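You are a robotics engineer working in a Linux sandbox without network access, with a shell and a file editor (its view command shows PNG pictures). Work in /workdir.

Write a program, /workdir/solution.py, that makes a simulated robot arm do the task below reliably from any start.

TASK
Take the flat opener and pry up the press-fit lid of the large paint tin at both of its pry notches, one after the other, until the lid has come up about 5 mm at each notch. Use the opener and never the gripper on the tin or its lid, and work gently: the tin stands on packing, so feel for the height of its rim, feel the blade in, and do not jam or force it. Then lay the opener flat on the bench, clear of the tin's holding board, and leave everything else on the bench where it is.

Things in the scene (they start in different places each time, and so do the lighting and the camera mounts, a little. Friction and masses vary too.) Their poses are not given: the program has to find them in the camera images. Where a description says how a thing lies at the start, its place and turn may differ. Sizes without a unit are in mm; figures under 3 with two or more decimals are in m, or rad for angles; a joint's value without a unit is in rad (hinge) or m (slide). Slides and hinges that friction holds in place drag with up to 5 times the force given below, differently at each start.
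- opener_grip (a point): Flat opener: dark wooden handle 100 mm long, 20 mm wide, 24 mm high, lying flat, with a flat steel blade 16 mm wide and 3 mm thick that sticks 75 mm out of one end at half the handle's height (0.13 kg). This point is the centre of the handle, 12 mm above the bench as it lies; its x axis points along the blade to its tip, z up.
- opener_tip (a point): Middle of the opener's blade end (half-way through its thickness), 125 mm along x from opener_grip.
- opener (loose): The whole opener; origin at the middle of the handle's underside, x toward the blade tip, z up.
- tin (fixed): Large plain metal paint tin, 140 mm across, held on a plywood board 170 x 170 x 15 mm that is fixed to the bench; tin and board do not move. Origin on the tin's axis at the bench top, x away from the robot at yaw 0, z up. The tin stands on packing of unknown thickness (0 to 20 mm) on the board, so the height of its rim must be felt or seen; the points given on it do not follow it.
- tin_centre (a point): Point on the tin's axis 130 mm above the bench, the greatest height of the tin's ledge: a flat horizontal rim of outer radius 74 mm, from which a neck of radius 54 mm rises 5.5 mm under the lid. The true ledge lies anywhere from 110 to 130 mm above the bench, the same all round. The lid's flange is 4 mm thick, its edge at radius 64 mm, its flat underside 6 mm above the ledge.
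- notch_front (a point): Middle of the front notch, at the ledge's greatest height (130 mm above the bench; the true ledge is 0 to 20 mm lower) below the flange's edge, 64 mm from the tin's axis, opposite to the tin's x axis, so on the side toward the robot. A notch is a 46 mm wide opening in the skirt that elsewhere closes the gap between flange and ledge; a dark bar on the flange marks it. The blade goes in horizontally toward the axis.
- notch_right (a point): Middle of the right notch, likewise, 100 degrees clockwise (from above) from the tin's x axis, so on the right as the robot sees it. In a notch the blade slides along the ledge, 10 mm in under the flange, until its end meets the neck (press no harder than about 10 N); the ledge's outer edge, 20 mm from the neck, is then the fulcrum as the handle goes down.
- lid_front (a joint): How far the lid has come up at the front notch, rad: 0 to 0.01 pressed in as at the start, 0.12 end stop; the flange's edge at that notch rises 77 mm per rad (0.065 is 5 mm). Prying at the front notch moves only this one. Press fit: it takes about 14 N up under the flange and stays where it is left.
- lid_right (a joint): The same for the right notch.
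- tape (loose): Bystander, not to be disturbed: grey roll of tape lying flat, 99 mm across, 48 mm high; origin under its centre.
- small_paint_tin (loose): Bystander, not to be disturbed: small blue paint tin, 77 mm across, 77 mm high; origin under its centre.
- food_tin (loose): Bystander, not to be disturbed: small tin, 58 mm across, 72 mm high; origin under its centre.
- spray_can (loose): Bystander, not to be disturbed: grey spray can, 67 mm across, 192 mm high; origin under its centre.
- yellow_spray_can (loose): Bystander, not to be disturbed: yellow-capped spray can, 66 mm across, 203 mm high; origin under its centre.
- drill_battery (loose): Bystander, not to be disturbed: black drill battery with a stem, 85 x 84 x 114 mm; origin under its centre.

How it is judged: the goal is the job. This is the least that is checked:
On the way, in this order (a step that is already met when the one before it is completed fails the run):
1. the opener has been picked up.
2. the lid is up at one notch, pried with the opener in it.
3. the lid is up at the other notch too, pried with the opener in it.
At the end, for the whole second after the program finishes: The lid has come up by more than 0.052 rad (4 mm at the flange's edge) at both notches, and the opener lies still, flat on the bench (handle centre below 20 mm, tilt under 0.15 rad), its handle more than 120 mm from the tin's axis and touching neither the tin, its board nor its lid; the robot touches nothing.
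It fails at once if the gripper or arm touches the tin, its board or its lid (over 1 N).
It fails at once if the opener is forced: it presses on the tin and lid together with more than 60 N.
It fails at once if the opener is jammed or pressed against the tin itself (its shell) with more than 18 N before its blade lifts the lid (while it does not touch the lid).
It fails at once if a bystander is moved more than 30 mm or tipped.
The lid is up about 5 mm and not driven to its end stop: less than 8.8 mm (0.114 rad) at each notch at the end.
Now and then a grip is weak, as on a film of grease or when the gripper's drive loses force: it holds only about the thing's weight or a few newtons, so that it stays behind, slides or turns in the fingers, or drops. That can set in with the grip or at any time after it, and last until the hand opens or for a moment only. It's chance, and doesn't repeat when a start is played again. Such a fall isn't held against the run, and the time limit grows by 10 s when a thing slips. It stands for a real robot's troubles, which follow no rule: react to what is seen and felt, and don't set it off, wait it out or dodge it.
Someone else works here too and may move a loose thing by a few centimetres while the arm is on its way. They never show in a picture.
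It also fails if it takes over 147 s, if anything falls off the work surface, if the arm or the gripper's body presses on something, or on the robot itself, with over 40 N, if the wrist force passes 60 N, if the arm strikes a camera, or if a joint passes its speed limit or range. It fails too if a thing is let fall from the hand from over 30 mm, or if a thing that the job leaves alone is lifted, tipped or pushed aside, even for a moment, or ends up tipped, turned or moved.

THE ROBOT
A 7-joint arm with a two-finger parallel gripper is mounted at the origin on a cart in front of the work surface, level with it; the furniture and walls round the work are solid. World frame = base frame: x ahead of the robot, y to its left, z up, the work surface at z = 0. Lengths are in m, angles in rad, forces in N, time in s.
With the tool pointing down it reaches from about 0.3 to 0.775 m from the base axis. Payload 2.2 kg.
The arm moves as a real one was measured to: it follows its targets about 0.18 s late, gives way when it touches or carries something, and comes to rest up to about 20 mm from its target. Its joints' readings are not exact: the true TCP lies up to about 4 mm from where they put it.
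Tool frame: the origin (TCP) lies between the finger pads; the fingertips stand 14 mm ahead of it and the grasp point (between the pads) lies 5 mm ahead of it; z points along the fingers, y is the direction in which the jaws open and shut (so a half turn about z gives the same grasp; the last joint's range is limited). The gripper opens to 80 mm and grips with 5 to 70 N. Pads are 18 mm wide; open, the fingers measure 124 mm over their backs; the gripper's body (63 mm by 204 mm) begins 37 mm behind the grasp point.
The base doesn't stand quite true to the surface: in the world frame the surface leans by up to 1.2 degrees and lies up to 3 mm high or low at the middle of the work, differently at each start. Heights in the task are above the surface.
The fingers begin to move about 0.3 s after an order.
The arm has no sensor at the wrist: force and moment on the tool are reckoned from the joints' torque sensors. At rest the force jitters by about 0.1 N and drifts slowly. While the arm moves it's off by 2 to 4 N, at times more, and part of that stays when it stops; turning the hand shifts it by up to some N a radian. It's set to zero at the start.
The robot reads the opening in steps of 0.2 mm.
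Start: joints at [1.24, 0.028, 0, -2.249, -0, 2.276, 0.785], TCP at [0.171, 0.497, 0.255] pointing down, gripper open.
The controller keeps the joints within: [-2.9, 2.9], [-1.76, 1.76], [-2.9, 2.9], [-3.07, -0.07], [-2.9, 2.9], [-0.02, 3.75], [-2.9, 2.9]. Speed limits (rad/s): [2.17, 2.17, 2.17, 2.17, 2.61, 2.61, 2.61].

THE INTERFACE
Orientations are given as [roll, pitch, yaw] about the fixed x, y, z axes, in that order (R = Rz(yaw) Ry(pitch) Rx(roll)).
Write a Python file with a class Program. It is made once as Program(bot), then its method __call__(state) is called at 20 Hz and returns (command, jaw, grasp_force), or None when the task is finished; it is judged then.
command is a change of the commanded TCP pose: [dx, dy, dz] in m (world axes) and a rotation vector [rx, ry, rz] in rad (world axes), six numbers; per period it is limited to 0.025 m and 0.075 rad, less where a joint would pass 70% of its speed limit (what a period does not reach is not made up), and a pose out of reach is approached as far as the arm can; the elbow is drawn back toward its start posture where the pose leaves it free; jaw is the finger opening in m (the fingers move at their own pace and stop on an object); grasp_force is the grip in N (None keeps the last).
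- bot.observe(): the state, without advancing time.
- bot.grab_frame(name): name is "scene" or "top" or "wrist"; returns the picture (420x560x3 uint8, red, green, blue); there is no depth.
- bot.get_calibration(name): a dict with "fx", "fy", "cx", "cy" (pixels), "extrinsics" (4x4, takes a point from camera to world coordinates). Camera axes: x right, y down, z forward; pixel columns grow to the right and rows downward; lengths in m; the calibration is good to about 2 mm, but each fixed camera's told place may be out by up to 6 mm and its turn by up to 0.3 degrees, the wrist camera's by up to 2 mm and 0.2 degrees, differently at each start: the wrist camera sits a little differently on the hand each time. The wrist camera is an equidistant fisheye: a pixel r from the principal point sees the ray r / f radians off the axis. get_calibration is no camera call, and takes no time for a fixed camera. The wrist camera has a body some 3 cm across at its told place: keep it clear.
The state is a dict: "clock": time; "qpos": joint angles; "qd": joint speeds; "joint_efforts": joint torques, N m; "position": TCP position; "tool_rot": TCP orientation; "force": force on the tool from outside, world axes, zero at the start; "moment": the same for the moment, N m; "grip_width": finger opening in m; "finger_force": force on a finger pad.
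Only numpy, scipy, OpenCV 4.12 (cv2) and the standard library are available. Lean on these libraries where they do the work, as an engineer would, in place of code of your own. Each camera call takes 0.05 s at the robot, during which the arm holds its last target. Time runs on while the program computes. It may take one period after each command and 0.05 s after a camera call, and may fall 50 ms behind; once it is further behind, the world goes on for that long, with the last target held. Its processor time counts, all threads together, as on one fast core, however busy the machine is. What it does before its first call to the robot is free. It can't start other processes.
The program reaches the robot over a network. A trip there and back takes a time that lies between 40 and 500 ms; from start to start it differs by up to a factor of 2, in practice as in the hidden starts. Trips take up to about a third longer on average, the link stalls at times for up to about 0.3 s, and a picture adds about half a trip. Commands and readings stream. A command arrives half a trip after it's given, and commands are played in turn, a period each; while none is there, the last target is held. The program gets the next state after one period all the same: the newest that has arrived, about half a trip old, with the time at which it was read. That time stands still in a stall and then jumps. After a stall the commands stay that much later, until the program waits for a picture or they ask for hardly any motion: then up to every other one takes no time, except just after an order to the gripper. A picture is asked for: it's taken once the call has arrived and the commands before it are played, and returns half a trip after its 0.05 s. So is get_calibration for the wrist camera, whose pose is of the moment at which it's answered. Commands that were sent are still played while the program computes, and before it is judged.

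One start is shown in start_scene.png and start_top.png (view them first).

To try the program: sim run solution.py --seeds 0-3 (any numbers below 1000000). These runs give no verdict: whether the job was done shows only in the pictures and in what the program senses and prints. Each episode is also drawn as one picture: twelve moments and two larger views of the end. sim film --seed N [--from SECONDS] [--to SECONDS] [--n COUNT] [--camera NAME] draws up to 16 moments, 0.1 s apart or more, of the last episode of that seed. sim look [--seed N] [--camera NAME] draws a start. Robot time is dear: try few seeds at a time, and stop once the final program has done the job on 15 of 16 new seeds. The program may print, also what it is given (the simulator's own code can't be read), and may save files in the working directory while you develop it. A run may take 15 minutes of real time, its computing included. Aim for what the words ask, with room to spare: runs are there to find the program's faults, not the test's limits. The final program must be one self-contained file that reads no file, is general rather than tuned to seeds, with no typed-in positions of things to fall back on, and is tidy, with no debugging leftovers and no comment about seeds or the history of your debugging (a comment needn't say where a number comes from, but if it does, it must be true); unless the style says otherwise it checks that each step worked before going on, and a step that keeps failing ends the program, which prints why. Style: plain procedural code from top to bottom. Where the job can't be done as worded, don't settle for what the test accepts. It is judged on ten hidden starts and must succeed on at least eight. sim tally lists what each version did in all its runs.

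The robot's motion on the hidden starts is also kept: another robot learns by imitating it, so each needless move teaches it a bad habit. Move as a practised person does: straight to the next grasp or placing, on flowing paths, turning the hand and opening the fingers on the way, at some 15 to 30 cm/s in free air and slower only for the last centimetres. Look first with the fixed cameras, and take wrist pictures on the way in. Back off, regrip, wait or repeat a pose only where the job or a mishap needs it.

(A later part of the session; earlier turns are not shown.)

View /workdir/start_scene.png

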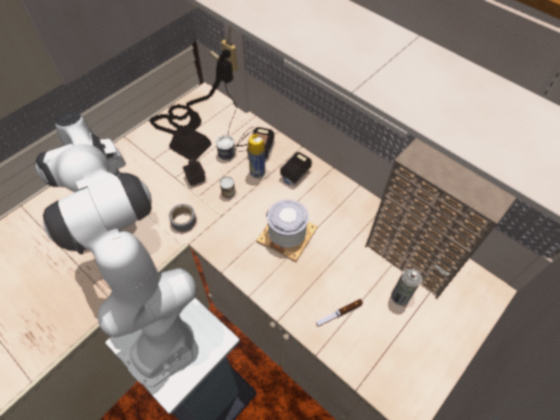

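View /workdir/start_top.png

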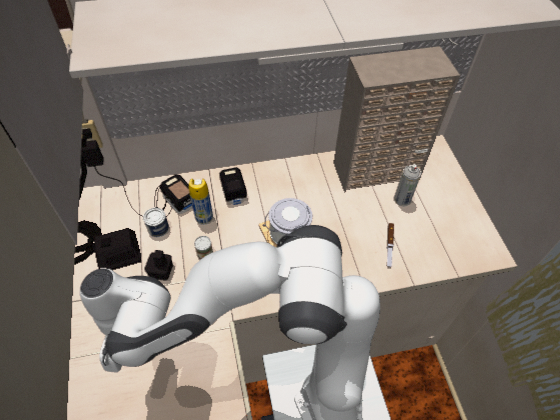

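```bash
cd /workdir && sed -n 1,480p solution.py
```

```bash
cd /workdir && sed -n 481,1000p solution.py
```

```bash
cd /workdir && cat go.sh dbg.py; sim tally | tail -30
```

```text
"""Pry up the lid of the paint tin at both notches with the flat opener, then lay the opener down.

A pose is [x, y, z, yaw, pitch, roll] of a frame with x ahead and z up; pitch is positive nose up.
The hand's frame sits at the TCP, with x toward the wrist camera and z up, away from the fingers.
Moves are given for the working frame: the hand's while it is empty, else that of the blade's tip.
Routines that move the arm are generators, which yield one command per period.
"""
from itertools import product
from types import SimpleNamespace

import cv2
import numpy as np
from scipy import ndimage
from scipy.interpolate import BSpline
from scipy.optimize import least_squares
from scipy.spatial.transform import Rotation

DT = 0.05
X, Y, Z = np.eye(3)

# The tin and the opener.
LEDGE_R, FLANGE_R, NECK_R, DISC_R = 0.074, 0.064, 0.054, 0.029      # the disc is on top of the lid
GAP = 0.006                                         # between the ledge and the flange
BLADE, BLADE_WIDTH, TIP, HANDLE_Z = 0.003, 0.016, 0.125, 0.012
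NOTCHES = {"front": 0.0, "right": np.radians(80)}   # heading of the blade, from the tin's x axis
LID_LEVER = 0.077                                   # rise of the flange's edge per rad of the lid

# Holding and prying.
JAW_OPEN, GRIP_FORCE = 0.06, 70.0
HOLD_AHEAD = 0.038                                  # of the handle's centre, so that the wrist camera sees the notch
LEAN, MAX_LEAN = 0.38, 0.52                         # of the hand toward the blade; more brings the camera near the lid
INSERT_PITCH = -0.03                                # the tip touches the ledge before the rest of the blade
FIRST_PITCH = 0.59                                  # steepest blade before the lift has been looked at
MAX_PITCH = 0.65                                    # steepest blade with the handle clear of the bench
PUSH = 9.0                                          # inward force that usually holds the steep blade in, N
LIFT, ENOUGH = 0.0057, 0.0046                       # rise aimed for, and the least accepted
GIVE = 0.0024                                       # rise that is lost to give in the grip and the contacts

# Pictures.
BENCH, CELL = (0.28, 0.82, -0.68, 0.42), 0.005      # searched area (x from, to, y from, to) and cell of its maps
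BLUE, BRIGHT = np.array([-0.6, -0.4, 1.0]), np.full(3, 1 / 3)       # weights of log red, green, blue

# The arm: links as (a, d, quarter turns of twist), and a model of its controller and friction.
LINKS = [(0, 0.333, 0), (0, 0, -1), (0, 0.316, 1), (0.0825, 0, 1), (-0.0825, 0.384, -1), (0, 0, 1), (0.088, 0, 1)]
TOOL_STIFFNESS = np.array([400, 400, 400, 15, 15, 15])
JOINT_STIFFNESS = np.array([40, 30, 50, 25, 35, 25, 10])
JOINT_FRICTION = np.array([0.5, 1.1, 0.8, 0.7, 0.8, 0.3, 0.45])
SAG_DOWN, SAG_BACK = 3.5, 1.5                       # its sag, down and toward the base, as forces at the tool, N
TURN_WEIGHT = np.array([1, 1, 1, 0.1, 0.1, 0.1])    # makes a change of pose a length


class Hopeless(Exception):
    """The job cannot go on."""


class Trouble(Exception):
    """A step did not work, but may at another try."""


class Dropped(Trouble):
    """The opener has left the fingers."""


# ---------------------------------------------------------------- geometry

def unit(angle):
    angle = np.asarray(angle, float)
    return np.stack([np.cos(angle), np.sin(angle), 0 * angle], -1)


def wrap(angle, near=0.0):
    return (angle - near + np.pi) % (2 * np.pi) - np.pi + near


def pose(place, yaw=0.0, pitch=0.0):
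    return np.array([*place, yaw, pitch, 0.0])


def frame(poses):
    """The 4x4 matrices of poses."""
    poses = np.asarray(poses, float)
    flat = poses.reshape(-1, 6)
    out = np.tile(np.eye(4), (len(flat), 1, 1))
    out[:, :3, :3] = Rotation.from_euler("xyz", flat[:, :2:-1] * [1, -1, 1]).as_matrix()
    out[:, :3, 3] = flat[:, :3]
    return out.reshape(poses.shape[:-1] + (4, 4))


def pose_of(matrix, near_yaw=0.0):
    roll, pitch, yaw = Rotation.from_matrix(matrix[:3, :3]).as_euler("xyz")
    return np.array([*matrix[:3, 3], wrap(yaw, near_yaw), -pitch, roll])


def turned(grip, angle):
    """The opener's pose in the hand after it has turned nose up between the pads."""
    return pose_of(frame(pose(-0.005 * Z, 0, angle)) @ frame(grip + pose(0.005 * Z)))


def jacobian(state):
    link, axes, origins = np.eye(4), [], []
    for (a, d, twist), q in zip(LINKS, state["qpos"]):
        c, s, straight = np.cos(q), np.sin(q), 1 - abs(twist)
        link = link @ [[c, -s, 0, a], [s * straight, c * straight, -twist, -d * twist],
                       [s * twist, c * twist, straight, d * straight], [0, 0, 0, 1]]
        axes.append(link[:3, 2])
        origins.append(link[:3, 3])
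    return np.hstack([np.cross(axes, state["position"] - np.array(origins)), axes]).T


def twist_between(before, after):
    return np.r_[after[:3, 3] - before[:3, 3], Rotation.from_matrix(after[:3, :3] @ before[:3, :3].T).as_rotvec()]


def wrist_angles(poses, tool):
    """For poses of the working frame: joint 7, and the wrist's bend (0 is its singularity)."""
    hand = frame(poses) @ np.linalg.inv(tool)
    up, tcp = hand[..., :3, 2], hand[..., :3, 3]
    out = unit(np.arctan2(tcp[..., 1], tcp[..., 0]))
    for _ in range(3):
        centre = tcp + 0.206 * up - 0.088 * out - 0.333 * Z
        azimuth, d = np.arctan2(centre[..., 1], centre[..., 0]), np.linalg.norm(centre, axis=-1)
        slope = np.arcsin(centre[..., 2] / d) - np.arccos(np.clip((d * d + 0.0476) / (0.786 * d), -1, 1)) - 0.212
        forearm = np.cos(slope)[..., None] * unit(azimuth) + np.sin(slope)[..., None] * Z
        along = (forearm * up).sum(-1)
        out = forearm - along[..., None] * up
        out /= np.linalg.norm(out, axis=-1, keepdims=True)
    heading = wrap(np.arctan2(hand[..., 1, 0], hand[..., 0, 0]), poses[..., 3])
    return np.pi / 4 - heading + wrap(np.arctan2(out[..., 1], out[..., 0]), azimuth), np.arccos(-along)


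# ---------------------------------------------------------------- pictures

def camera(calibration, rgb):
    """A calibrated picture in log colour, in which light and shade only add offsets."""
    return dict(calibration, log=np.log(rgb.astype(np.float32) + 8))


def project(cam, points):
    p = (points - cam["extrinsics"][:3, 3]) @ cam["extrinsics"][:3, :3]
    if cam.get("fisheye"):
        r = np.hypot(p[..., 0], p[..., 1]) + 1e-9
        scale = np.arctan2(r, p[..., 2]) / r
    else:
        scale = 1 / p[..., 2]
    return np.stack([cam["cx"] + cam["fx"] * scale * p[..., 0], cam["cy"] + cam["fy"] * scale * p[..., 1]], -1)


def sample(image, pixels):
    pixels = pixels.astype(np.float32)
    return cv2.remap(image, pixels[..., 0], pixels[..., 1], cv2.INTER_LINEAR, borderMode=cv2.BORDER_REPLICATE)


def colour_at(cam, points):
    return sample(cam["log"], project(cam, points))


def level_grid(box, z, cell):
    x, y = np.meshgrid(np.arange(box[0], box[1], cell), np.arange(box[2], box[3], cell), indexing="ij")
    return np.stack([x, y, np.full_like(x, z)], -1)


def peaks(score, grid, count):
    """The places of the highest scores, well apart from each other."""
    score = score.copy()
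    for _ in range(count):
        place = grid[np.unravel_index(score.argmax(), score.shape)]
        yield place, score.max()
        score[np.linalg.norm(grid - place, axis=-1) < 0.08] = -np.inf


def find_tin(cam):
    """Pose of the ledge's centre: round edges propose places, the yellow board's outline decides."""
    cell, z = 0.003, 0.124
    grid = level_grid(BENCH, z, cell)
    view = cv2.GaussianBlur(colour_at(cam, grid), (0, 0), 0.8)
    gx, gy = cv2.Sobel(view, -1, 0, 1) / 8, cv2.Sobel(view, -1, 1, 0) / 8
    norm = (gx * gx + gy * gy).sum(-1) + 0.012 ** 2
    u, v = np.mgrid[-28:29, -28:29] * cell
    rim, disc = (np.exp(-((np.hypot(u, v) - r) / cell) ** 2) for r in (LEDGE_R, DISC_R))
    rings, twice = 0.7 * rim / rim.sum() + 0.3 * disc / disc.sum(), 2 * np.arctan2(v, u)
    roundness = (cv2.filter2D((gx * gx - gy * gy).sum(-1) / norm, -1, rings * np.cos(twice))
                 + cv2.filter2D((2 * gx * gy).sum(-1) / norm, -1, rings * np.sin(twice)))
    yaws = np.arange(-0.95, 0.95, 0.02)
    sides = (yaws[:, None] + np.arange(4) * np.pi / 2)[..., None]
    along = np.linspace(-0.08, 0.08, 17)[:, None] * unit(sides + np.pi / 2)
    inner, outer = ((along + r * unit(sides)).reshape(len(yaws), -1, 3) for r in (0.081, 0.090))
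    eye, best = cam["extrinsics"][:3, 3], (0.0, None)
    for (top, round_score), height in product(peaks(roundness, grid, 4), np.arange(0.108, 0.142, 0.004)):
        centre = eye + (top - eye) * (height - eye[2]) / (z - eye[2])
        board = np.array([*centre[:2], 0.012])
        step = np.clip((colour_at(cam, board + outer) - colour_at(cam, board + inner)) @ BLUE, 0, 0.3).mean(1)
        if round_score * step.max() > best[0]:
            # The board is square; the front notch is at the side that faces the robot.
            facing = np.arctan2(centre[1], centre[0])
            yaw = facing + wrap(4 * (yaws[step.argmax()] - facing)) / 4
            best = round_score * step.max(), pose([*centre[:2], np.clip(height - 0.008, 0.112, 0.128)], yaw)
    if best[0] < 0.03:
        raise Hopeless("the tin is not to be seen")
    return best[1]


def find_opener(cams, box, cell):
    """Rough pose of the lying opener, a brown bar with steel at one end, or None."""
    grid = level_grid(box, 0.018, cell)
    offsets = np.mgrid[-0.075:0.076:cell, -0.075:0.076:cell]
    offsets -= offsets[:, offsets.shape[1] // 2, offsets.shape[2] // 2, None, None]

    def strip(image, middle, yaw, start, end, sides):
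        points = (middle + np.linspace(start, end, 15)[:, None, None] * unit(yaw)
                  + np.array(sides)[:, None] * unit(yaw + np.pi / 2))
        return sample(image, (points[..., 1::-1] - [box[2], box[0]]) / cell).mean()

    best = (0.8, None)
    for cam in cams:
        view = colour_at(cam, grid)
        light, blue = view.mean(-1), (view @ BLUE).astype(np.float32)
        light -= np.percentile(light, 75)
        blue -= np.median(blue[np.abs(light) < 0.2])         # both are now 0 on the lit bench
        brown = np.clip(-light / 0.7, 0, 1) * np.clip((-blue - 0.05) / 0.2, 0, 1)
        steel = 0.8 * np.clip(blue / 0.12, 0, 1) + 0.2 * np.clip(np.abs(light) / 0.3, 0, 1)
        yaws, scores = np.arange(20) * np.pi / 20, []
        for yaw in yaws:
            along, across = (np.abs(np.tensordot(unit(a)[:2], offsets, 1)) for a in (yaw, yaw + np.pi / 2))
            bar = (along < 0.046) & (across < 0.008)
            flanks = (along < 0.046) & (np.abs(across - 0.026) < 0.006)
            ends = (np.abs(along - 0.066) < 0.008) & (across < 0.008)
            scores.append(cv2.filter2D(brown, -1, bar / bar.sum() - flanks / flanks.sum() - ends / ends.sum() / 2))
        for place, handle in peaks(np.max(scores, 0), grid, 3):
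            if handle < 0.5:
                break
            yaw = yaws[np.argmax(scores, 0)[(grid == place).all(-1)][0]]
            on_bar = ((np.abs((grid - place) @ unit(yaw)) < 0.06) & (brown > 0.6)
                      & (np.abs((grid - place) @ unit(yaw + np.pi / 2)) < 0.02))
            middle = grid[on_bar].mean(0)
            axis = np.linalg.svd(grid[on_bar] - middle, full_matrices=False)[2][0]
            for yaw in np.arctan2(axis[1], axis[0]) + np.array([0, np.pi]):
                blade = (strip(steel, middle, yaw, 0.06, 0.115, [-0.005, 0, 0.005])
                         - strip(steel, middle, yaw, 0.06, 0.115, [-0.022, 0.022]))
                if handle + blade > best[0]:
                    best = handle + blade, pose([*middle[:2], HANDLE_Z], yaw)
    return best[1]


def survey(cams):
    """Find the tin, the opener, the spray cans, the tall furniture and the bare bench in the fixed pictures."""
    tin = find_tin(cams[0])
    opener = find_opener(cams, BENCH, 0.004)
    if opener is None:
        raise Hopeless("the opener is not to be seen")
    grid = level_grid(BENCH, 0, CELL)
    can_score, filled = 1.0, 1.0
    for cam in cams:
        off = cam["log"] - np.percentile(colour_at(cam, grid[::3, ::3]).reshape(-1, 3), 75, axis=0).astype(np.float32)
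        contrast = np.abs(off).max(-1)
        ray = grid - cam["extrinsics"][:3, 3]
        across = unit(np.arctan2(ray[..., 1], ray[..., 0]) + np.pi / 2)
        for side in (across, -across):
            steps = [np.subtract(*(sample(contrast, project(cam, grid + r * side + z * Z)) for r in (0.027, 0.040)))
                     for z in np.linspace(0.01, 0.11, 5)]
            can_score = can_score * (np.clip(steps, 0, 0.4).mean(0) + 0.02)
        odd = np.maximum(-off.mean(-1) / 0.5, np.abs(off[..., 0] - off[..., 2]) / 0.16)
        filled = np.minimum(filled, [sample(odd, project(cam, grid + z * Z)) for z in np.linspace(0, 0.25, 8)])
    tall = ndimage.minimum_filter(ndimage.maximum_filter((filled.mean(0) > 0.85) & (filled[0] > 0.8), 3), 3)
    tall &= np.linalg.norm(grid[..., :2] - tin[:2], axis=-1) > 0.14
    tall = ndimage.grey_opening(tall, 13)
    clutter = ndimage.grey_opening(filled[0] > 0.9, 3)
    along = np.clip((grid - opener[:3]) @ unit(opener[3]), -0.05, TIP)
    clutter &= np.linalg.norm(grid - opener[:3] - along[..., None] * unit(opener[3]), axis=-1) > 0.045
    clutter &= np.linalg.norm(grid[..., :2] - tin[:2], axis=-1) > 0.14
    return SimpleNamespace(tin=tin, opener=opener, cans=[place for place, _ in peaks(can_score, grid, 2)],
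                           bench_z=0.0, fallen=False, todo=list(NOTCHES), lifts=dict.fromkeys(NOTCHES, 0.0),
                           to_tall=ndimage.distance_transform_edt(~tall) * CELL - 0.015,
                           to_clutter=ndimage.distance_transform_edt(~clutter) * CELL)


# An edge model has a row per point: place, direction of the edge, direction across it, and the
# colour weights that rise in that direction.

def straight_edge(start, end, count, across, colour):
    """A straight edge between two points given in mm."""
    along = np.subtract(end, start) / np.linalg.norm(np.subtract(end, start))
    return np.hstack([np.linspace(start, end, count) / 1000, np.tile([*along, *across, *colour], (count, 1))])


def round_edge(centre, radius, angles, colour):
    return np.hstack([centre + radius * unit(angles), unit(angles + np.pi / 2), -unit(angles),
                      np.tile(colour, (len(angles), 1))])


def placed(edges, matrix):
    vectors = edges[:, :9].reshape(-1, 3, 3) @ matrix[:3, :3].T
    vectors[:, 0] += matrix[:3, 3]
    return np.hstack([vectors.reshape(-1, 9), edges[:, 9:]])


OPENER_EDGES = np.vstack([                                                  # about opener_grip
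    straight_edge((55, 7.9, 1.5), (122, 7.9, 1.5), 20, -Y, BLUE),           # the blade's sides
    straight_edge((55, -7.9, 1.5), (122, -7.9, 1.5), 20, Y, BLUE),
    straight_edge((125, -6, 1.5), (125, 6, 1.5), 8, -X, BLUE),              # its end
    straight_edge((50, -5, 1.5), (50, 5, 1.5), 8, X, BRIGHT),               # its root
    straight_edge((42.3, -7, 12.5), (42.3, 7, 12.5), 8, X, BRIGHT),         # the back of the ferrule
    round_edge([0.0206, 0, 0.0127], 0.0028, np.arange(10) * np.pi / 5, BRIGHT),     # the rivets
    round_edge([-0.0239, 0, 0.0127], 0.0028, np.arange(10) * np.pi / 5, BRIGHT)])


def seek_edges(cam, edges, reach):
    """For each model point the best edge within reach (pixels): its pixel, its normal and a weight."""
    start = project(cam, edges[:, :3])
    along, across = (project(cam, edges[:, :3] + 1e-4 * edges[:, k:k + 3]) - start for k in (3, 6))
    normal = along[:, ::-1] * [1, -1] / np.linalg.norm(along, axis=1, keepdims=True)
    normal *= np.sign((normal * across).sum(1, keepdims=True))
    offsets = np.arange(-reach - 2, reach + 2.1, 0.5)
    pixels = start[:, None] + offsets[:, None] * normal[:, None]
    profile = sample(cam["log"], pixels)
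    step, offsets = profile[:, 6:] - profile[:, :-6], offsets[3:-3]
    response = np.maximum(np.einsum("nsc,nc->ns", step, edges[:, 9:]), 0)
    response += 0.15 * np.abs(step.mean(-1)) * (edges[:, 9:10] < 0)         # steel on steel differs in brightness only
    response *= ((pixels > 1) & (pixels < (558, 385))).all(-1)[:, 3:-3]     # the hand fills the lowest rows
    top = offsets[(response * (1 - 0.4 * (offsets / reach) ** 2)).argmax(1)]
    strength = response.max(1)
    near = (np.maximum(response - strength[:, None] / 2, 0) + 1e-9) * (np.abs(offsets - top[:, None]) <= 2)
    shift = (near * offsets).sum(1) / near.sum(1)
    return start + shift[:, None] * normal, normal, np.clip(strength / 0.15 - 0.2, 0, 1)


def fit_edges(cam, model, guess, spread, reaches):
    """Fit the parameters of model(parameters) -> edges to the picture; also tells which points match."""
    guess, spread = np.array(guess, float), np.array(spread)
    best = guess
    for reach in reaches:
        found, normal, weight = seek_edges(cam, model(best), reach)

        def misses(values):
            return ((project(cam, model(values)[:, :3]) - found) * normal).sum(1)

        def residuals(change):
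            miss = misses(guess + change * spread) / (0.12 * reach)
            return np.r_[weight * np.sign(miss) * np.sqrt(np.log1p(miss * miss)), change]

        best = guess + spread * least_squares(residuals, (best - guess) / spread, method="lm", ftol=1e-3, max_nfev=60).x
    return best, (weight > 0.3) & (np.abs(misses(best)) < 1.5)


def see_lying_opener(cam, near, fallen=False):
    """The pose of the opener that lies near a place, from a wrist picture, or None.

    A fallen opener may lie tilted or on its side, so for that a rough pose will do.
    """
    rough = find_opener([cam], (near[0] - 0.17, near[0] + 0.17, near[1] - 0.17, near[1] + 0.17), 0.003)
    if rough is None:
        return None
    best, count = rough if fallen else None, 55 if fallen else 40
    for shift in (0.006, 0, 0.014):
        guess = rough + pose(shift * unit(rough[3]))
        values, match = fit_edges(cam, lambda v: placed(OPENER_EDGES, frame([*v, 0])), guess[:5],
                                  [0.01, 0.01, 0.008, 0.1, 0.15 if fallen else 0.008], (18, 8, 4))
        if match.sum() > count and match[48:].sum() >= 14:
            best, count = np.r_[values, 0], match.sum()
        if count > 70:
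            break
    return best


def see_held_opener(cam, hand, grip):
    """The opener's pose in the hand, or None if it is nowhere near the expected one."""
    for turn in (0, 0.12, -0.12):
        values, match = fit_edges(cam, lambda v: placed(OPENER_EDGES, hand @ frame([*v, 0])),
                                  turned(grip, turn)[:5], [0.004, 0.002, 0.003, 0.04, 0.03], (20, 9, 4))
        if match[:40].sum() >= 10 and match[48:].sum() >= 16:
            return np.r_[values, 0]
    return None


def see_ledge(cam, tin, heading, opener, spread):
    """The centre of the ledge from its outline beside the blade, and whether that was seen on both sides."""
    eye = cam["extrinsics"][:3, 3]
    angles = heading + np.pi + np.linspace(-1.4, 1.4, 90)
    rays = tin[:3] + LEDGE_R * unit(angles) - eye
    local_rays, local_eye = rays @ opener[:3, :3], (eye - opener[:3, 3]) @ opener[:3, :3]
    beside_blade = np.abs(local_eye[1] - local_rays[:, 1] * local_eye[2] / local_rays[:, 2]) > 0.0105
    against_bench = (rays * unit(angles)).sum(1) > 0.04 * rays[:, 2]        # else the tin's wall shows behind it
    angles = angles[beside_blade & against_bench]
    centre, match = fit_edges(cam, lambda v: round_edge(v, LEDGE_R - 0.0003, angles, BLUE),
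                              tin[:3], spread, (45, 16, 7, 5))
    left = wrap(angles - heading - np.pi) < 0
    return centre, min(match[left].sum(), match[~left].sum()) >= 6


BAR_EDGES = np.vstack([                                                     # about the ledge's centre, lid down
    straight_edge((-59.2, 17, 11.5), (-61.6, 17, 11.5), 6, Y, BRIGHT),      # the ends
    straight_edge((-59.2, -17, 11.5), (-61.6, -17, 11.5), 6, -Y, BRIGHT),
    straight_edge((-58.6, -15, 11.5), (-58.6, 15, 11.5), 6, X, BRIGHT),     # the long sides
    straight_edge((-62.4, -9, 10.5), (-62.4, 9, 10.5), 6, -X, BRIGHT)])


def see_lift(cam, centre, world, notch):
    """How far the flange's edge has risen at a notch, from the apparent length of its dark bar, or None."""
    # At each notch the lid tips about the line from the other notch to the far side of the flange.
    other = next(name for name in NOTCHES if name != notch)
    between = NOTCHES[other] - NOTCHES[notch]
    far = FLANGE_R * unit(between / 2)
    axes = np.array([-FLANGE_R * unit(between) - far, far + FLANGE_R * X]) * np.sign(between)
    axes /= np.linalg.norm(axes, axis=1, keepdims=True)
    far[2] = GAP

    def model(values):
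        angle, yaw, shift = values
        lid = np.eye(4)
        lid[:3, :3] = Rotation.from_rotvec([angle, world.lifts[other] / LID_LEVER] @ -axes).as_matrix()
        lid[:3, 3] = far - lid[:3, :3] @ far + shift * X
        return placed(BAR_EDGES, frame(pose(centre, yaw)) @ lid)

    yaws = world.tin[3] + NOTCHES[notch] + np.linspace(-0.12, 0.12, 17)
    guesses = list(product(np.arange(0, 0.125, 0.01), yaws, [0.0]))
    edges = np.array([model(guess) for guess in guesses])
    outside, inside = (colour_at(cam, edges[..., :3] + d * edges[..., 6:9]).mean(-1) for d in (0.001, -0.001))
    scores = np.clip(outside - inside, 0, 0.4).sum(1)
    values, match = fit_edges(cam, model, guesses[scores.argmax()], [0.05, 0.05, 0.001], (9, 5, 3))
    counts = match.reshape(4, 6).sum(1)
    found = counts[:2].min() >= 3 and counts[2:].max() >= 3 and abs(values[2]) < 0.0018
    return values[0] * LID_LEVER if found else None


# ---------------------------------------------------------------- planning

# Balls (x, y, z, radius) that cover the hand's body, the wrist, the camera and, last, the two open fingers.
HAND_BALLS = np.array([*[(0, y, z, 0.032) for y in (-0.072, -0.036, 0, 0.036, 0.072) for z in (0.058, 0.07)],
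                       *[(0, 0, z, 0.05) for z in (0.13, 0.18, 0.23, 0.28)], (0, -0.07, 0.13, 0.035),
                       (0.076, -0.012, 0.079, 0.02), (0, 0.042, 0.002, 0.013), (0, -0.042, 0.002, 0.013)])
OPENER_BALLS = np.array([(0, 0, 0, 0.006), (-0.04, 0, 0, 0.008), (-0.1, 0, 0, 0.012), (-0.165, 0, 0, 0.012)])


def map_value(image, points):
    cells = (points[..., :2] - [BENCH[0], BENCH[2]]) / CELL
    return ndimage.map_coordinates(image, np.moveaxis(cells, -1, 0), order=1, mode="nearest")


def clearances(world, poses, tool, with_tin=True):
    """Free room round each ball of the hand, and of the opener if it is held, at poses of the working frame."""
    balls = np.c_[(HAND_BALLS[:, :3] - tool[:3, 3]) @ tool[:3, :3], HAND_BALLS[:, 3]]
    if tool[0, 3] > 0:
        balls = np.vstack([balls[:-2], OPENER_BALLS])
    frames = frame(poses)
    points = np.swapaxes(frames[..., :3, :3] @ balls[:, :3].T + frames[..., :3, 3:], -1, -2)
    room = map_value(world.to_tall, points)
    cylinders = [(can, 0.036, 0.205) for can in world.cans]
    if with_tin:
        cylinders += [(world.tin, LEDGE_R + 0.003, world.tin[2] + 0.016), (world.tin, 0.12, 0.02)]
        room = np.minimum(room, points[..., 2])
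    for centre, radius, top in cylinders:
        beside, above = np.linalg.norm(points[..., :2] - centre[:2], axis=-1) - radius, points[..., 2] - top
        room = np.minimum(room, np.hypot(beside.clip(0), above.clip(0)) + np.maximum(beside, above).clip(None, 0))
    return room - balls[:, 3]


def short_of(value, wanted):
    return np.maximum(1 - value / wanted, 0) ** 2


def tool_of(grip):
    """The blade's tip in the hand's frame, for a pose of the opener in it."""
    return frame(grip) @ frame(pose(TIP * X))


def grip_at(ahead, lean):
    """The opener's pose in a hand that leans toward the blade and holds the handle ahead of its centre."""
    turn = frame(pose([0, 0, 0], 0, lean))[:3, :3]
    return pose(-0.005 * Z - turn @ [ahead, 0, 0.004], 0, lean)


def lever_pose(centre, heading, pitch, depth):
    """The tip's pose with the blade lying on the ledge's edge and reaching past it by depth."""
    turn = frame(pose([0, 0, 0], heading, pitch))[:3, :3]
    return pose(centre[:3] - LEDGE_R * unit(heading) + turn @ [depth, 0, BLADE / 2], heading, pitch)


def plan_entry(world, notch, tool):
    """How the blade enters a notch: straight at the tin's axis, or aslant if that gives the hand room.

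    The shift leads from the tin's axis to the point at which the blade aims.
```

```text
    """
    entries = []
    for turn in (0, 0.1, *np.arange(-0.1, -0.55, -0.07)):
        heading = world.tin[3] + NOTCHES[notch] + turn
        aside = FLANGE_R * np.sin(turn - np.clip(turn, -0.11, 0.11))       # keeps the blade within the notch
        edge = max(abs(aside) - BLADE_WIDTH / 2, 0)
        shift = aside * unit(heading + np.pi / 2) + (FLANGE_R - np.sqrt(FLANGE_R ** 2 - edge ** 2)) * unit(heading)
        stages = [lever_pose(world.tin[:3] + shift, heading, pitch, depth)
                  for pitch, depth in ((0, 0.002), (0.3, 0.02), (0.6, 0.02))]
        room = clearances(world, np.array(stages), tool, with_tin=False).min()
        entries.append(SimpleNamespace(heading=heading, inward=unit(heading), shift=shift, room=room,
                                       cost=short_of(room, 0.02) + abs(turn)))
    return min(entries, key=lambda entry: entry.cost)


def plan_grasp(world):
    """The hand's pose for the grasp, and how far ahead of the handle's centre it holds.

    A hand that leans toward the blade ends the pry nearly upright, clear of the wrist's singularity
    and of what stands behind it. Where an obstacle or the range of joint 7 rules out a good grasp, a
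    makeshift one, askew or at the handle's tail, serves to lay the opener in a better place first.
    """
    opener, best = world.opener, (np.inf,)
    yaw = wrap(opener[3], np.arctan2(opener[1], opener[0]) + np.pi / 4)
    skews = np.r_[np.linspace(-0.7, 0.7, 29), -0.03, 0.03]
    holds = [*product([HOLD_AHEAD], (0.05, 0.12, 0.2, 0.3, LEAN)), (0.0, 0.0), (-0.035, 0.0), (-0.035, -0.3)]
    for ahead, lean in holds:
        tool = tool_of(grip_at(ahead, lean))
        point, pitch = (frame(opener) @ [ahead, 0, 0.004, 1])[:3], opener[4] - lean
        hands = np.array([pose(point + 0.005 * (np.cos(pitch) * Z - np.sin(pitch) * unit(y)), y, pitch)
                          for y in yaw + skews])
        stages = np.stack([hands, hands + pose(0.05 * Z, 0, lean / 2), hands + pose(0.1 * Z, 0, lean)])
        joint7, bend = wrist_angles(stages, np.eye(4))
        room = clearances(world, stages, np.eye(4))[..., :-2].min((0, 2))
        pry_cost = min(plan_entry(world, "right", tool).cost, 2) + 4 * abs(lean - LEAN)
        makeshift = (np.abs(skews) > 0.04) | (ahead < HOLD_AHEAD)
        cost = (8 * short_of(room, 0.025) + short_of(bend[0], 0.2) + 8 * short_of(2.9 - np.abs(joint7).max(0), 0.15)
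                + 0.2 * np.ptp(joint7, axis=0) + 2 * np.abs(skews) + np.where(makeshift, 3 + abs(lean), pry_cost))
        if cost.min() < best[0]:
            best = cost.min(), hands[cost.argmin()], ahead
    return best[1:]


def plan_rest(world, tip, tool):
    """The nearest pose of the tip at which the opener lies on bare bench, with room for the hand then and later."""
    places = level_grid((0.34, 0.7, -0.5, 0.2), max(world.bench_z, 0) + HANDLE_Z, 0.025).reshape(-1, 3)
    poses = np.array([pose(place, tip[3] + turn) for place, turn in product(places, np.linspace(-0.9, 0.9, 7))])
    outline = [(x, 0, 0, 1) for x in np.linspace(0, -0.175, 6)]
    outline += [(-0.08, y, 0, 1) for y in (-0.08, -0.04, 0.04, 0.08)]       # under the hand
    points = np.swapaxes(frame(poses) @ np.transpose(outline), 1, 2)[..., :3]
    body, middle = points[:, :6], points[:, 3, :2]
    cost = (np.linalg.norm(middle - (tip[:3] - 0.105 * unit(tip[3]))[:2], axis=1) + 0.15 * np.abs(poses[:, 3] - tip[3])
            + short_of(map_value(world.to_clutter, points).min(1), 0.06)
            + 5 * short_of(np.linalg.norm(body[..., :2] - world.tin[:2], axis=-1).min(1) - 0.12, 0.04)
            + 5 * short_of(body[..., 0].min(1) - BENCH[0], 0.05)
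            + 5 * short_of(np.linalg.norm(middle, axis=1) - 0.3, 0.08))
    for holder in (tool, tool_of(grip_at(HOLD_AHEAD, 0.0)), tool_of(grip_at(HOLD_AHEAD, LEAN))):
        joint7, bend = wrist_angles(poses, holder)
        cost += (short_of(bend, 0.3) + 5 * short_of(2.9 - np.abs(joint7), 0.4)
                 + 5 * short_of(clearances(world, poses, holder)[:, :-len(OPENER_BALLS)].min(1), 0.03))
    return poses[cost.argmin()]


def spline(controls, count):
    """Poses along the smooth curve that the control poses (first axis) span."""
    degree = min(3, len(controls) - 1)
    knots = np.r_[np.zeros(degree), np.linspace(0, 1, len(controls) - degree + 1), np.ones(degree)]
    return BSpline(knots, np.array(controls), degree)(np.linspace(0, 1, count))


def plan_route(world, start, goal, tool):
    """Control poses of the shortest smooth path that keeps clear of things."""
    middle = (start + goal) / 2
    outward = unit(np.arctan2(middle[1], middle[0]))
    aside = unit(np.arctan2(middle[1], middle[0]) + np.pi / 2)
    heights = (0.02, 0.07, 0.14, 0.25)
    detours = (0 * Z, 0.06 * outward, 0.14 * outward, -0.08 * outward, 0.08 * aside, -0.08 * aside)
    options = np.array([[start + pose(rise * Z), middle + pose((rise + fall) / 2 * Z + detour),
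                         goal + pose(fall * Z), goal] for rise, fall, detour in product(heights, heights, detours)])
    paths = spline([np.tile(start, (len(options), 1)), *np.swapaxes(options, 0, 1)], 24)
    room = clearances(world, paths, tool)
    run = np.cumsum(np.linalg.norm(np.diff(paths[..., :3], axis=0, prepend=paths[:1, :, :3]), axis=-1), 0)[..., None]
    wanted = np.minimum(0.035, np.minimum(room[0] + 0.4 * run, room[-1] + 0.4 * (run[-1] - run)))
    tcp = (frame(paths) @ np.linalg.inv(tool))[..., :2, 3]
    cost = (run[-1, :, 0] + 15 * (wanted - room).max((0, 2)).clip(0)
            + 3 * (0.38 - np.linalg.norm(tcp, axis=-1).min(0)).clip(0)
            + 3 * (np.abs(wrist_angles(paths, tool)[0]).max(0) - 2.75).clip(0))
    return list(options[cost.argmin()])


# ---------------------------------------------------------------- moving and feeling

def hand_frame(state):
    out = np.eye(4)
    out[:3, :3] = Rotation.from_euler("xyz", state["tool_rot"]).as_matrix() * [1, -1, -1]
    out[:3, 3] = state["position"]
    return out


def measured(arm):
    return pose_of(hand_frame(arm.state) @ arm.tool, arm.target[3])


def rebase(arm, grip):
    """Change the working frame, without moving: the opener has this pose in the hand (None: the hand is empty)."""
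    tool = np.eye(4) if grip is None else tool_of(grip)
    arm.target = pose_of(frame(arm.target) @ np.linalg.inv(arm.tool) @ tool, arm.target[3])
    arm.trim = pose_of(arm.aim @ tool, arm.target[3]) - arm.target
    arm.grip, arm.tool, arm.push, arm.trail = grip, tool, 0 * Z, [arm.target] * (arm.lag + 6)


def check_held(arm):
    if arm.grip is not None and arm.state["grip_width"] < 0.012:
        arm.jaw = JAW_OPEN
        rebase(arm, None)
        raise Dropped("the opener has left the fingers")


def step(arm, target, free=None):
    """One period toward a target pose.

    The command leads the target by as much as the joints' friction holds the arm back, and by as much
    as it takes to make up for its sag and exert the force arm.push. In slow moves a trim takes up the rest,
    for the turn and along the free directions; it compares the reading with the targets of one delay ago.
    """
    if free is not None:
        errors = np.array(arm.trail[-arm.lag - 5:-arm.lag + 3]) - measured(arm)
        error = errors[np.linalg.norm(errors * TURN_WEIGHT, axis=1).argmin()]
        gain = DT / (1 + (np.linalg.norm((errors[-1] - errors[0]) * TURN_WEIGHT) / 0.012) ** 2)
        arm.trim[:3] += 1.0 * gain * sum(np.clip(error[:3] @ axis, -0.008, 0.008) * axis for axis in free)
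        arm.trim[3:] += 0.7 * gain * np.clip(error[3:], -0.04, 0.04)
    else:
        arm.trim *= [0.96, 0.96, 1, 0.96, 0.96, 0.96]       # only the sag holds from place to place
    arm.target = np.array(target)
    arm.trail = arm.trail[1:] + [arm.target]
    aim = frame(arm.target + arm.trim) @ np.linalg.inv(arm.tool)
    jac = jacobian(arm.state)
    turns = np.linalg.pinv(jac) @ twist_between(arm.aim, aim)
    arm.drag = np.clip(arm.drag + np.clip(turns / 0.002, -0.4, 0.4), -1, 1)
    stiffness = jac.T @ (TOOL_STIFFNESS[:, None] * jac) + np.diag(JOINT_STIFFNESS)
    outward = unit(np.arctan2(aim[1, 3], aim[0, 3]))
    arm.load += 0.25 * (arm.push + SAG_DOWN * Z + SAG_BACK * outward - arm.load)
    lead = jac @ np.linalg.solve(stiffness, JOINT_FRICTION * arm.drag + arm.load @ jac[:3])
    before, arm.aim, arm.sent = arm.sent, aim, aim.copy()
    arm.sent[:3, 3] += lead[:3]
    arm.sent[:3, :3] = Rotation.from_rotvec(lead[3:]).as_matrix() @ aim[:3, :3]
    yield twist_between(before, arm.sent)
    check_held(arm)


def hold(arm, seconds, free=None):
    for _ in range(round(seconds / DT)):
        yield from step(arm, arm.target, free)


def follow(arm, path, speed=0.28, end_speed=0.0, free=None):
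    """Run along a path of poses, speeding up and slowing down smoothly."""
    change = np.diff(path, axis=0)
    tcp = (frame(path) @ np.linalg.inv(arm.tool))[:, :3, 3]
    lengths = np.max([np.linalg.norm(change[:, :3], axis=1), np.linalg.norm(np.diff(tcp, axis=0), axis=1),
                      0.23 * np.linalg.norm(change[:, 3:], axis=1), 0.35 * np.abs(change[:, 4])], axis=0)
    lengths = np.clip(0.21 * np.abs(np.diff(wrist_angles(path, arm.tool)[0])), lengths, 2.5 * lengths)
    run = np.r_[0, np.cumsum(lengths + 1e-9)]
    done, now = 0.0, np.linalg.norm((arm.trail[-1] - arm.trail[-2])[:3]) / DT
    while done < run[-1]:
        left = run[-1] - done
        now = min(speed, now + 0.6 * DT, np.sqrt(end_speed ** 2 + 0.8 * left), max(end_speed, 0.012) + 5 * left)
        done += now * DT
        yield from step(arm, [np.interp(done, run, column) for column in path.T], free)


def glide(arm, controls, **options):
    yield from follow(arm, spline([arm.target, *controls], 100), **options)


def look(arm):
    """A wrist picture, once the arm has come to rest, and the hand's frame that goes with it."""
    yield from hold(arm, 0.3)
    picture = arm.bot.grab_frame("wrist")
    arm.state = arm.bot.observe()
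    check_held(arm)
    hand = hand_frame(arm.state)
    arm.trail = [arm.target] * len(arm.trail)
    return camera(dict(arm.lens, extrinsics=hand @ arm.mount), picture), hand


def feel(arm, direction, expected, margin, free, slowest=0.008):
    """Advance until the tool is stopped by something; expected is the likely coordinate along direction.

    Returns how far past that the contact was, or None if there was none up to the margin past it.
    """
    forces, places, start = [], [], arm.target[:3] @ direction
    while True:
        places.append(measured(arm)[:3] @ direction)
        forces.append(-arm.state["force"] @ direction)
        past = places[-1] - expected
        if len(forces) > arm.lag:
            rise = np.mean(forces[-2:]) - ndimage.uniform_filter1d(forces[arm.lag - 3:], 5).min()
            stalled = places[-1] - places[-6] < 0.1 * slowest
            if rise > (7.0 if not stalled else 2.2 if past > -margin / 2 else 5.0):
                return past
        if past > margin or arm.target[:3] @ direction > max(start, expected) + margin + 0.015:
            return None
        speed = np.clip(-past / 1.1, slowest, 0.03)
        yield from step(arm, arm.target + pose(speed * DT * direction), free)


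# ---------------------------------------------------------------- the job

def fixed_pictures(arm):
    cams = [camera(arm.bot.get_calibration(name), arm.bot.grab_frame(name)) for name in ("scene", "top")]
    arm.state = arm.bot.observe()
    return cams


def travel(arm, world, goal, **options):
    yield from glide(arm, plan_route(world, arm.target, goal, arm.tool), **options)


def look_for_opener(arm, world):
    """Go to above the place where the opener was last seen and measure its pose, or return None."""
    grasp, _ = plan_grasp(world)
    yield from travel(arm, world, grasp + pose(0.095 * Z, 0, -grasp[4]))
    cam, _ = yield from look(arm)
    return see_lying_opener(cam, world.opener, world.fallen)


def search(arm, world):
    """Find a lost opener roughly: from high above where it was, else with the arm out of the fixed cameras' view."""
    x, y = world.opener[:2]
    yield from travel(arm, world, pose([x, y, 0.26], arm.target[3]))
    cam, _ = yield from look(arm)
    found = find_opener([cam], (x - 0.2, x + 0.2, y - 0.2, y + 0.2), 0.003)
    if found is None:
        yield from travel(arm, world, arm.home)
        yield from hold(arm, 0.3)
        found = find_opener(fixed_pictures(arm), BENCH, 0.004)
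    if found is None:
        raise Trouble("the opener is not to be seen")
    world.opener = found


def pick_up(arm, world):
    """Grasp the opener, which the wrist camera has just seen."""
    seen = world.opener
    if not world.fallen:
        world.bench_z = seen[2] - HANDLE_Z
    grasp, ahead = plan_grasp(world)
    yield from glide(arm, [grasp + pose(0.06 * Z), grasp + pose(0.03 * Z), grasp], speed=0.18, free=(X, Y, Z))
    for _ in range(round(3 / DT)):
        if np.linalg.norm((measured(arm) - grasp)[:3]) < 0.006:
            break
        yield from step(arm, grasp, (X, Y, Z))
    arm.jaw, arm.force = 0.0, GRIP_FORCE
    for _ in range(round(2.5 / DT)):
        yield from step(arm, grasp, (X, Y, Z) if arm.state["grip_width"] > 0.05 else ())
        if arm.state["finger_force"] > GRIP_FORCE / 2 or arm.state["grip_width"] < 0.012:
            break
    if arm.state["grip_width"] < 0.015 or arm.state["finger_force"] < GRIP_FORCE / 2:
        yield from let_go(arm)
        raise Trouble("the fingers got no firm hold of the opener")
    # The fingers centre the opener; their opening tells how far it has stayed askew between them.
    hand, skew = hand_frame(arm.state), wrap(seen[3] - grasp[3])
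    yaw = grasp[3] + np.sign(skew) * np.clip((arm.state["grip_width"] - 0.0195) / 0.018, 0, abs(skew))
    lying = pose(seen[:3] + ((hand[:3, 3] - seen[:3]) @ unit(seen[3])) * (unit(seen[3]) - unit(yaw)), yaw, seen[4])
    rebase(arm, pose_of(np.linalg.inv(hand) @ frame(lying)) * [1, 0, 1, 1, 1, 0])
    arm.slipped, arm.makeshift = False, ahead < HOLD_AHEAD or arm.state["grip_width"] > 0.0204
    if arm.state["grip_width"] > 0.023 + 0.018 * abs(skew):     # the handle is higher than it is wide
        yield from let_go(arm)
        raise Trouble("the opener lies on its side, and the hand cannot turn it flat")


def check_grip(arm, cam, hand):
    """The opener's pose in the hand as seen; notes whether it has slipped."""
    grip = see_held_opener(cam, hand, arm.grip)
    if grip is None:
        arm.slipped = True
        return arm.grip
    moved = abs(grip[4] - arm.grip[4]) > 0.12 or np.linalg.norm((grip - arm.grip)[:3]) > 0.008
    arm.slipped |= bool(moved or grip[4] > MAX_LEAN or arm.state["finger_force"] < GRIP_FORCE / 2)
    return grip


def look_at_notch(arm, world, entry):
    """Bring the blade over the notch and measure both the ledge and the opener in one picture."""
    watch = pose(world.tin[:3] + entry.shift - (0.059 + arm.tool[0, 3]) * entry.inward + 0.045 * Z, entry.heading)
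    yield from travel(arm, world, pose_of(frame(watch) @ arm.tool, entry.heading))
    cam, hand = yield from look(arm)
    grip = check_grip(arm, cam, hand)
    if arm.slipped:
        raise Trouble("the opener has slipped in the fingers")
    rebase(arm, grip)
    world.tin[:3], seen = see_ledge(cam, world.tin, entry.heading, hand @ frame(grip), [0.01, 0.01, 0.01])
    if not seen:
        raise Trouble("the tin's rim is not where it was expected")


def insert(arm, world, entry):
    """Feel for the ledge and slide the blade along it to the neck; returns the ledge's centre as felt."""
    inward, aside = entry.inward, unit(entry.heading + np.pi / 2)
    over = lever_pose(world.tin[:3] + entry.shift, entry.heading, INSERT_PITCH, 0.4 * (LEDGE_R - FLANGE_R))
    yield from glide(arm, [over + pose(0.03 * Z - 0.011 * inward), over + pose(0.017 * Z)], speed=0.15, end_speed=0.02)
    lower = yield from feel(arm, -Z, -over[2], 0.009, (aside,))
    if lower is None or lower < -0.006:
        raise Trouble("the blade missed the ledge" if lower is None else "the blade came down on the lid")
    if lower > 0.0035:          # the opener has turned a little between the pads before it bore
        rebase(arm, turned(arm.grip, lower / (TIP - HOLD_AHEAD)))
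    arm.target[2] = max(arm.target[2], measured(arm)[2] - 0.0065)       # rest on the ledge lightly
    further = yield from feel(arm, inward, world.tin[:3] @ inward - NECK_R, 0.005, (aside,))
    if further is None or further < -0.004:
        raise Trouble("the blade did not go in to the neck")
    return measured(arm)[:3] + NECK_R * inward - BLADE / 2 * Z


def lever_lift(depth, pitch):
    """The rise of the flange's edge that a blade of this depth and pitch should give."""
    under_flange = depth * np.cos(pitch) - BLADE * np.sin(pitch) - (LEDGE_R - FLANGE_R)
    return (depth * np.sin(pitch) + BLADE * np.cos(pitch) - GAP) / (1 - under_flange / LID_LEVER) - GIVE


def blade_depth(arm, entry, centre):
    """How far the blade reaches past the edge of a ledge with this centre."""
    tip = measured(arm)
    return (tip[:3] - centre + LEDGE_R * entry.inward) @ frame(tip)[:3, 0]


def lever(arm, entry, centre, present, wanted, steepest, hardest):
    """Turn the blade about the ledge's edge until the lid should have risen from its present lift to the wanted one.

    Once it bears the lid, the sloping blade is squeezed out of the notch: it is pushed in, the more
    if it yields, up to the hardest force.
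    """
    full_depth = LEDGE_R - NECK_R
    pitch, pitches, rate = arm.target[4], np.linspace(0, steepest, 20), 0.0
    offset = arm.target - lever_pose(centre, entry.heading, pitch, full_depth)
    extra = max(arm.push @ entry.inward - PUSH, 0)
    while True:
        depth = np.clip(blade_depth(arm, entry, centre), 0.014, 0.03)
        doubt = np.clip(depth - 0.0215, 0, 0.002)           # a small gain in depth may be an error of the readings
        goal = np.interp(wanted, lever_lift(depth - doubt, pitches), pitches)
        if pitch > goal - 0.004:
            return
        cramped = entry.room < 0.003 and pitch > 0.25       # a hand that brushes furniture drives the blade in
        rate = min(rate + 0.8 * DT, 0.06 if cramped else 0.26, 0.03 + 1.3 * (goal - pitch))
        pitch += rate * DT
        if measured(arm)[4] > 0.2:
            extra = np.clip(extra + 2000 * DT * (full_depth + 0.001 - depth), -4, hardest - PUSH)
        bearing = np.clip((lever_lift(full_depth, pitch) + GIVE - present) / 0.002, 0, 1)
        arm.push = (1 + bearing * max(np.interp(pitch, (0.15, 0.5), (2, PUSH)) + extra - 1, 0)) * entry.inward - 2 * Z
        offset *= 0.75
        yield from step(arm, lever_pose(centre, entry.heading, pitch, full_depth) + offset, ())


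def measure_lift(arm, world, notch, entry):
    """The lid's lift from a wrist picture: the mean of what the dark bar and what the blade's pose tell."""
    cam, hand = yield from look(arm)
    grip = check_grip(arm, cam, hand)
    ledge, _ = see_ledge(cam, world.tin, entry.heading, hand @ frame(grip), [0.003, 0.003, 0.0005])
    by_bar = see_lift(cam, ledge, world, notch)
    pitch = measured(arm)[4] + grip[4] - arm.grip[4]
    by_blade = None if arm.slipped else lever_lift(blade_depth(arm, entry, ledge + entry.shift), pitch)
    readings = [lift for lift in (by_bar, by_blade) if lift is not None]
    return max(np.mean(readings), 0) if readings else world.lifts[notch]


def pry(arm, world, notch, entry, centre):
    """Lever the lid up, look how far it has come, and go on if that is not enough."""
    wanted, steepest = LIFT, FIRST_PITCH
    for hardest in (PUSH + 4, PUSH + 7, PUSH + 7):
        yield from lever(arm, entry, centre, world.lifts[notch], wanted, steepest, hardest)
        world.lifts[notch] = yield from measure_lift(arm, world, notch, entry)
        if world.lifts[notch] > ENOUGH:
            return
        if arm.slipped:
            raise Trouble("the opener has slipped in the fingers")
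        missing = np.clip(LIFT - world.lifts[notch], 0.0012, 0.003)
        wanted = lever_lift(blade_depth(arm, entry, centre), arm.target[4]) + missing
        steepest = min(arm.target[4] + missing / (LEDGE_R - NECK_R), MAX_PITCH)
    raise Trouble("the lid does not come up")


def withdraw(arm, world, entry):
    """Level the blade and draw it out from under the flange."""
    centre, heading, inward = world.tin[:3] + entry.shift, entry.heading, entry.inward
    pitch, reach = arm.target[4], (measured(arm)[:3] - centre) @ inward + LEDGE_R
    out = lever_pose(centre, heading, min(pitch, 0.1), -0.002) + pose(0.002 * Z)
    eased = lever_pose(centre, heading, pitch, reach)
    halfway = lever_pose(centre, heading, (pitch + out[4]) / 2, 0.5 * reach)
    arm.push = 0 * Z
    yield from glide(arm, [eased, halfway, out], speed=0.15, end_speed=0.02)
    for _ in range(round(2.5 / DT)):
        if (centre - measured(arm)[:3]) @ inward > FLANGE_R - 0.001:
            return
        yield from step(arm, arm.target - pose(0.008 * DT * inward))
    raise Hopeless("the blade is stuck in the notch")


def open_notch(arm, world, notch):
    entry = plan_entry(world, notch, arm.tool)
    yield from look_at_notch(arm, world, entry)
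    try:
        centre = yield from insert(arm, world, entry)
        yield from pry(arm, world, notch, entry, centre)
        world.todo.remove(notch)
    except Trouble:
        if arm.grip is not None:
            yield from withdraw(arm, world, entry)
        raise
    yield from withdraw(arm, world, entry)


def let_go(arm):
    """Open the fingers and lift the hand off the opener."""
    arm.jaw = JAW_OPEN
    rebase(arm, None)
    for _ in range(round(2 / DT)):
        if arm.state["grip_width"] > 0.026:
            break
        eased = arm.target.copy()
        eased[2] += 0.15 * (measured(arm)[2] - eased[2])
        yield from step(arm, eased)
    yield from glide(arm, [arm.target + pose(0.05 * Z), arm.target + pose(0.095 * Z, 0, -arm.target[4])])


def lay_down(arm, world):
    """Set the opener on the bench by feel and let go; returns its pose as then seen, or None."""
    rest = plan_rest(world, arm.target, arm.tool)
    yield from travel(arm, world, rest + pose((0.065 if arm.slipped else 0.02) * Z), end_speed=0.03)
    lower = yield from feel(arm, -Z, -rest[2], 0.028, (), slowest=0.014)
    if arm.slipped and lower is not None and lower < -0.01:
        arm.force = 6.0         # one end touches first: a light grip lets the opener swing down flat
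        yield from hold(arm, 0.4)
        lower = yield from feel(arm, -Z, -rest[2], 0.028, (), slowest=0.014)
    if lower is None and measured(arm)[2] > rest[2] + 0.015:
        raise Trouble("the bench was not felt")
    world.opener, world.fallen = pose_of(hand_frame(arm.state) @ frame(arm.grip)), False
    yield from let_go(arm)
    cam, _ = yield from look(arm)
    return see_lying_opener(cam, world.opener)


def lies_clear(world, opener):
    ends = (frame(opener) @ np.array([[x, 0, 0, 1] for x in np.linspace(-0.05, TIP, 8)]).T).T[:, :3] - world.tin[:3]
    off_board = np.abs(ends @ np.array([unit(world.tin[3]), unit(world.tin[3] + np.pi / 2)]).T).max(1).min() > 0.1
    return off_board and abs(opener[4]) < 0.1 and np.linalg.norm(opener[:2] - world.tin[:2]) > 0.13


def get_ready(arm):
    """Note where the arm and its camera are, time the link, and return the fixed cameras' pictures."""
    arm.aim = arm.sent = hand_frame(arm.state)
    arm.target = arm.home = pose_of(arm.aim)
    started = arm.state["clock"]
    lens = arm.bot.get_calibration("wrist")
    arm.lens, arm.mount = dict(lens, fisheye=True), np.linalg.inv(arm.aim) @ lens["extrinsics"]
    cams = fixed_pictures(arm)
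    trip = (arm.state["clock"] - started - 0.1) / 4         # three calls, and half a trip more for each picture
    arm.lag = int(np.clip(round((trip + 0.22) / DT), 5, 15))
    rebase(arm, None)
    return cams


def job(arm):
    """Do the step that the state of things calls for, until the lid is up and the opener lies on the bench."""
    world = survey(get_ready(arm))
    seen, lost, grasps, troubles = None, False, 0, []
    while True:
        try:
            if arm.grip is not None and world.todo and not (arm.slipped or arm.makeshift):
                nearest = min(world.todo, key=lambda notch: abs(world.tin[3] + NOTCHES[notch] - arm.target[3]))
                yield from open_notch(arm, world, nearest)
            elif arm.grip is not None:
                seen = yield from lay_down(arm, world)
            elif lost:
                yield from search(arm, world)
                lost = False
            elif seen is None:
                seen = yield from look_for_opener(arm, world)
                lost = seen is None
                if lost:
                    raise Trouble("the opener is not lying where it was expected")
            elif world.todo or world.fallen or not lies_clear(world, seen):
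                world.opener, seen, grasps = seen, None, grasps + 1
                if grasps > 6:
                    raise Hopeless("no grasp of the opener serves")
                yield from pick_up(arm, world)
            else:
                print("Done. The lid is up by", ", ".join(f"{1000 * v:.1f} mm ({n})" for n, v in world.lifts.items()))
                return
        except Trouble as trouble:
            print(f"At {arm.state['clock']:.1f} s: {trouble}.")
            troubles.append(str(trouble))
            if isinstance(trouble, Dropped):
                world.opener, world.fallen, lost = measured(arm), True, True
            if troubles.count(troubles[-1]) > 2 or len(troubles) > 6:
                break
    if arm.grip is not None:
        yield from lay_down(arm, world)
    raise Hopeless(troubles[-1])


class Program:
    def __init__(self, bot):
        self.arm = SimpleNamespace(bot=bot, state=bot.observe(), jaw=JAW_OPEN, force=GRIP_FORCE, tool=np.eye(4),
                                   drag=np.zeros(7), load=np.zeros(3), slipped=False, makeshift=False)
        self.steps = job(self.arm)

    def __call__(self, state):
        self.arm.state = state
        try:
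            return next(self.steps), self.arm.jaw, self.arm.force
        except StopIteration:
            return None
        except (Hopeless, Trouble) as reason:
            print(f"Giving up: {reason}.")
            return None
```

```text
(cat solution.py; echo "TRUTH=${2:-1}"; cat dbg.py $3) > dev.py
sim run dev.py --seeds $1 | tee last.txt | grep -v -e drawn -e printed
python3 - <<'P'
import re,os
for m in re.finditer(r'seed (\d+): (?:(?!seed \d+:).)*?key ([\d.]+)',open('last.txt').read(),re.S): os.replace('d/r_%s.pkl'%m[2],'d/s%s.pkl'%m[1])
P
python3 truth.py $(grep -o "^seed [0-9]*: " last.txt | tr -dc "0-9\n")

import pickle
_look, _job, _P = look, job, Program
PICS, LOG, WORLD = [], [], []
_survey=survey
def survey(c):
    WORLD.append(_survey(c)); return WORLD[0]
def look(arm):
    t=arm.state['clock']
    cam, hand = yield from _look(arm)
    PICS.append(dict(tag=LOG[-1]['tag'],cal={k:v for k,v in cam.items() if k!='log'},im=(np.exp(cam['log'])-8).round().astype('u1'),hand=hand,grip=arm.grip,tin=WORLD[0].tin.copy(),opener=WORLD[0].opener,t=arm.state['clock'],qd=arm.state['qd']))
    return cam, hand
def truth(arm,w,tag):
    def view(h):
        return pose_of(frame(pose(w.tin[:3]-.15*unit(h)+.088*Z,h,.85))@np.linalg.inv(frame(pose(arm.mount[:3,3]))),h)
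    hs=w.tin[3]+np.array([.7,.6,.8,.5,.9,1.0])
    sc=[min(clearances(w,view(h),np.eye(4),False).min(),.03)*10+min(wrist_angles(view(h),np.eye(4))[1],.3)-.3*abs(h-hs[0]) for h in hs]
    h=hs[np.argmax(sc)];g=view(h)
    if clearances(w,g,np.eye(4),False).min()<.01: print('no room for truth');return
    yield from glide(arm,[arm.target+pose(.12*Z),g+pose(.2*Z-.03*unit(h),0,-.6),g+pose(.07*Z-.02*unit(h)),g],speed=.25)
    yield from hold(arm,.8,(X,Y,Z)); cam,hand=yield from look(arm); PICS[-1]['tag']=tag
_pick=pick_up
def pick_up(arm,w,*a):
    if 0: yield from truth(arm,w,'before')
    return (yield from _pick(arm,w,*a))
def job(arm):
    try: yield from _job(arm)
    except Hopeless as e: print('HOPELESS',e)
    print('done at %.1f'%arm.state['clock'], 'lag',arm.lag)
    if TRUTH and arm.grip is None:
        rebase(arm,None); yield from truth(arm,WORLD[0],'after')
class Program(_P):
    def __call__(s,st):
        try: r=_P.__call__(s,st)
        except Exception:
            import traceback; traceback.print_exc(); print(traceback.format_exc()); r=None
        a=s.arm; g=s.steps; names=[]
        while g is not None and hasattr(g,'gi_code'): names.append(g.gi_code.co_name); g=g.gi_yieldfrom
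        LOG.append(dict(st,tag='.'.join(dict.fromkeys(n for n in names if n not in('job','step','follow','hold'))),target=a.target.copy(),trim=a.trim.copy(),sent=a.sent.copy(),meas=measured(a),tin=WORLD[0].tin.copy() if WORLD else None))
        if r is None:
            k='%.8f'%a.bot.get_calibration('scene')['extrinsics'][2,3]; print('key',k)
            pickle.dump((LOG,PICS),open('/workdir/d/r_%s.pkl'%k,'wb'))
        return r
versions 1-5: 36 runs
version 6, dev.py: 1 runs, on seeds 1; peak wrist force 10 N, highest fall 0 mm, largest shift of a thing to be left alone 0 mm
version 7, dev.py: 4 runs, on seeds 2-5; peak wrist force 20 N, highest fall 0 mm, largest shift of a thing to be left alone 0 mm
version 8, dev.py: 3 runs, on seeds 2-3,5; peak wrist force 21 N, highest fall 0 mm, largest shift of a thing to be left alone 0 mm
version 9, dev.py: 3 runs, on seeds 3,6,17; peak wrist force 17 N, highest fall 1 mm, largest shift of a thing to be left alone 0 mm
version 10, dev.py: 3 runs, on seeds 3,6,17; peak wrist force 2 N, highest fall 0 mm, largest shift of a thing to be left alone 0 mm
version 11, dev.py: 4 runs, on seeds 3,6,12,16; peak wrist force 17 N, highest fall 0 mm, largest shift of a thing to be left alone 0 mm
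version 12, dev.py: 4 runs, on seeds 9,16,26,28; peak wrist force 17 N, highest fall 0 mm, largest shift of a thing to be left alone 0 mm
version 13, dev.py: 4 runs, on seeds 0,10,16,29; peak wrist force 21 N, highest fall 0 mm, largest shift of a thing to be left alone 0 mm
version 14, dev.py: 4 runs, on seeds 10,22,29,31; peak wrist force 18 N, highest fall 0 mm, largest shift of a thing to be left alone 0 mm
version 15, dev.py: 4 runs, on seeds 3,6,12,31; peak wrist force 26 N, highest fall 53 mm, largest shift of a thing to be left alone 0 mm
version 16, dev.py: 2 runs, on seeds 12,31; peak wrist force 11 N, highest fall 54 mm, largest shift of a thing to be left alone 0 mm
version 17, dev.py: 4 runs, on seeds 40-43; peak wrist force 13 N, highest fall 0 mm, largest shift of a thing to be left alone 0 mm
The program as it stands hasn't run.
```

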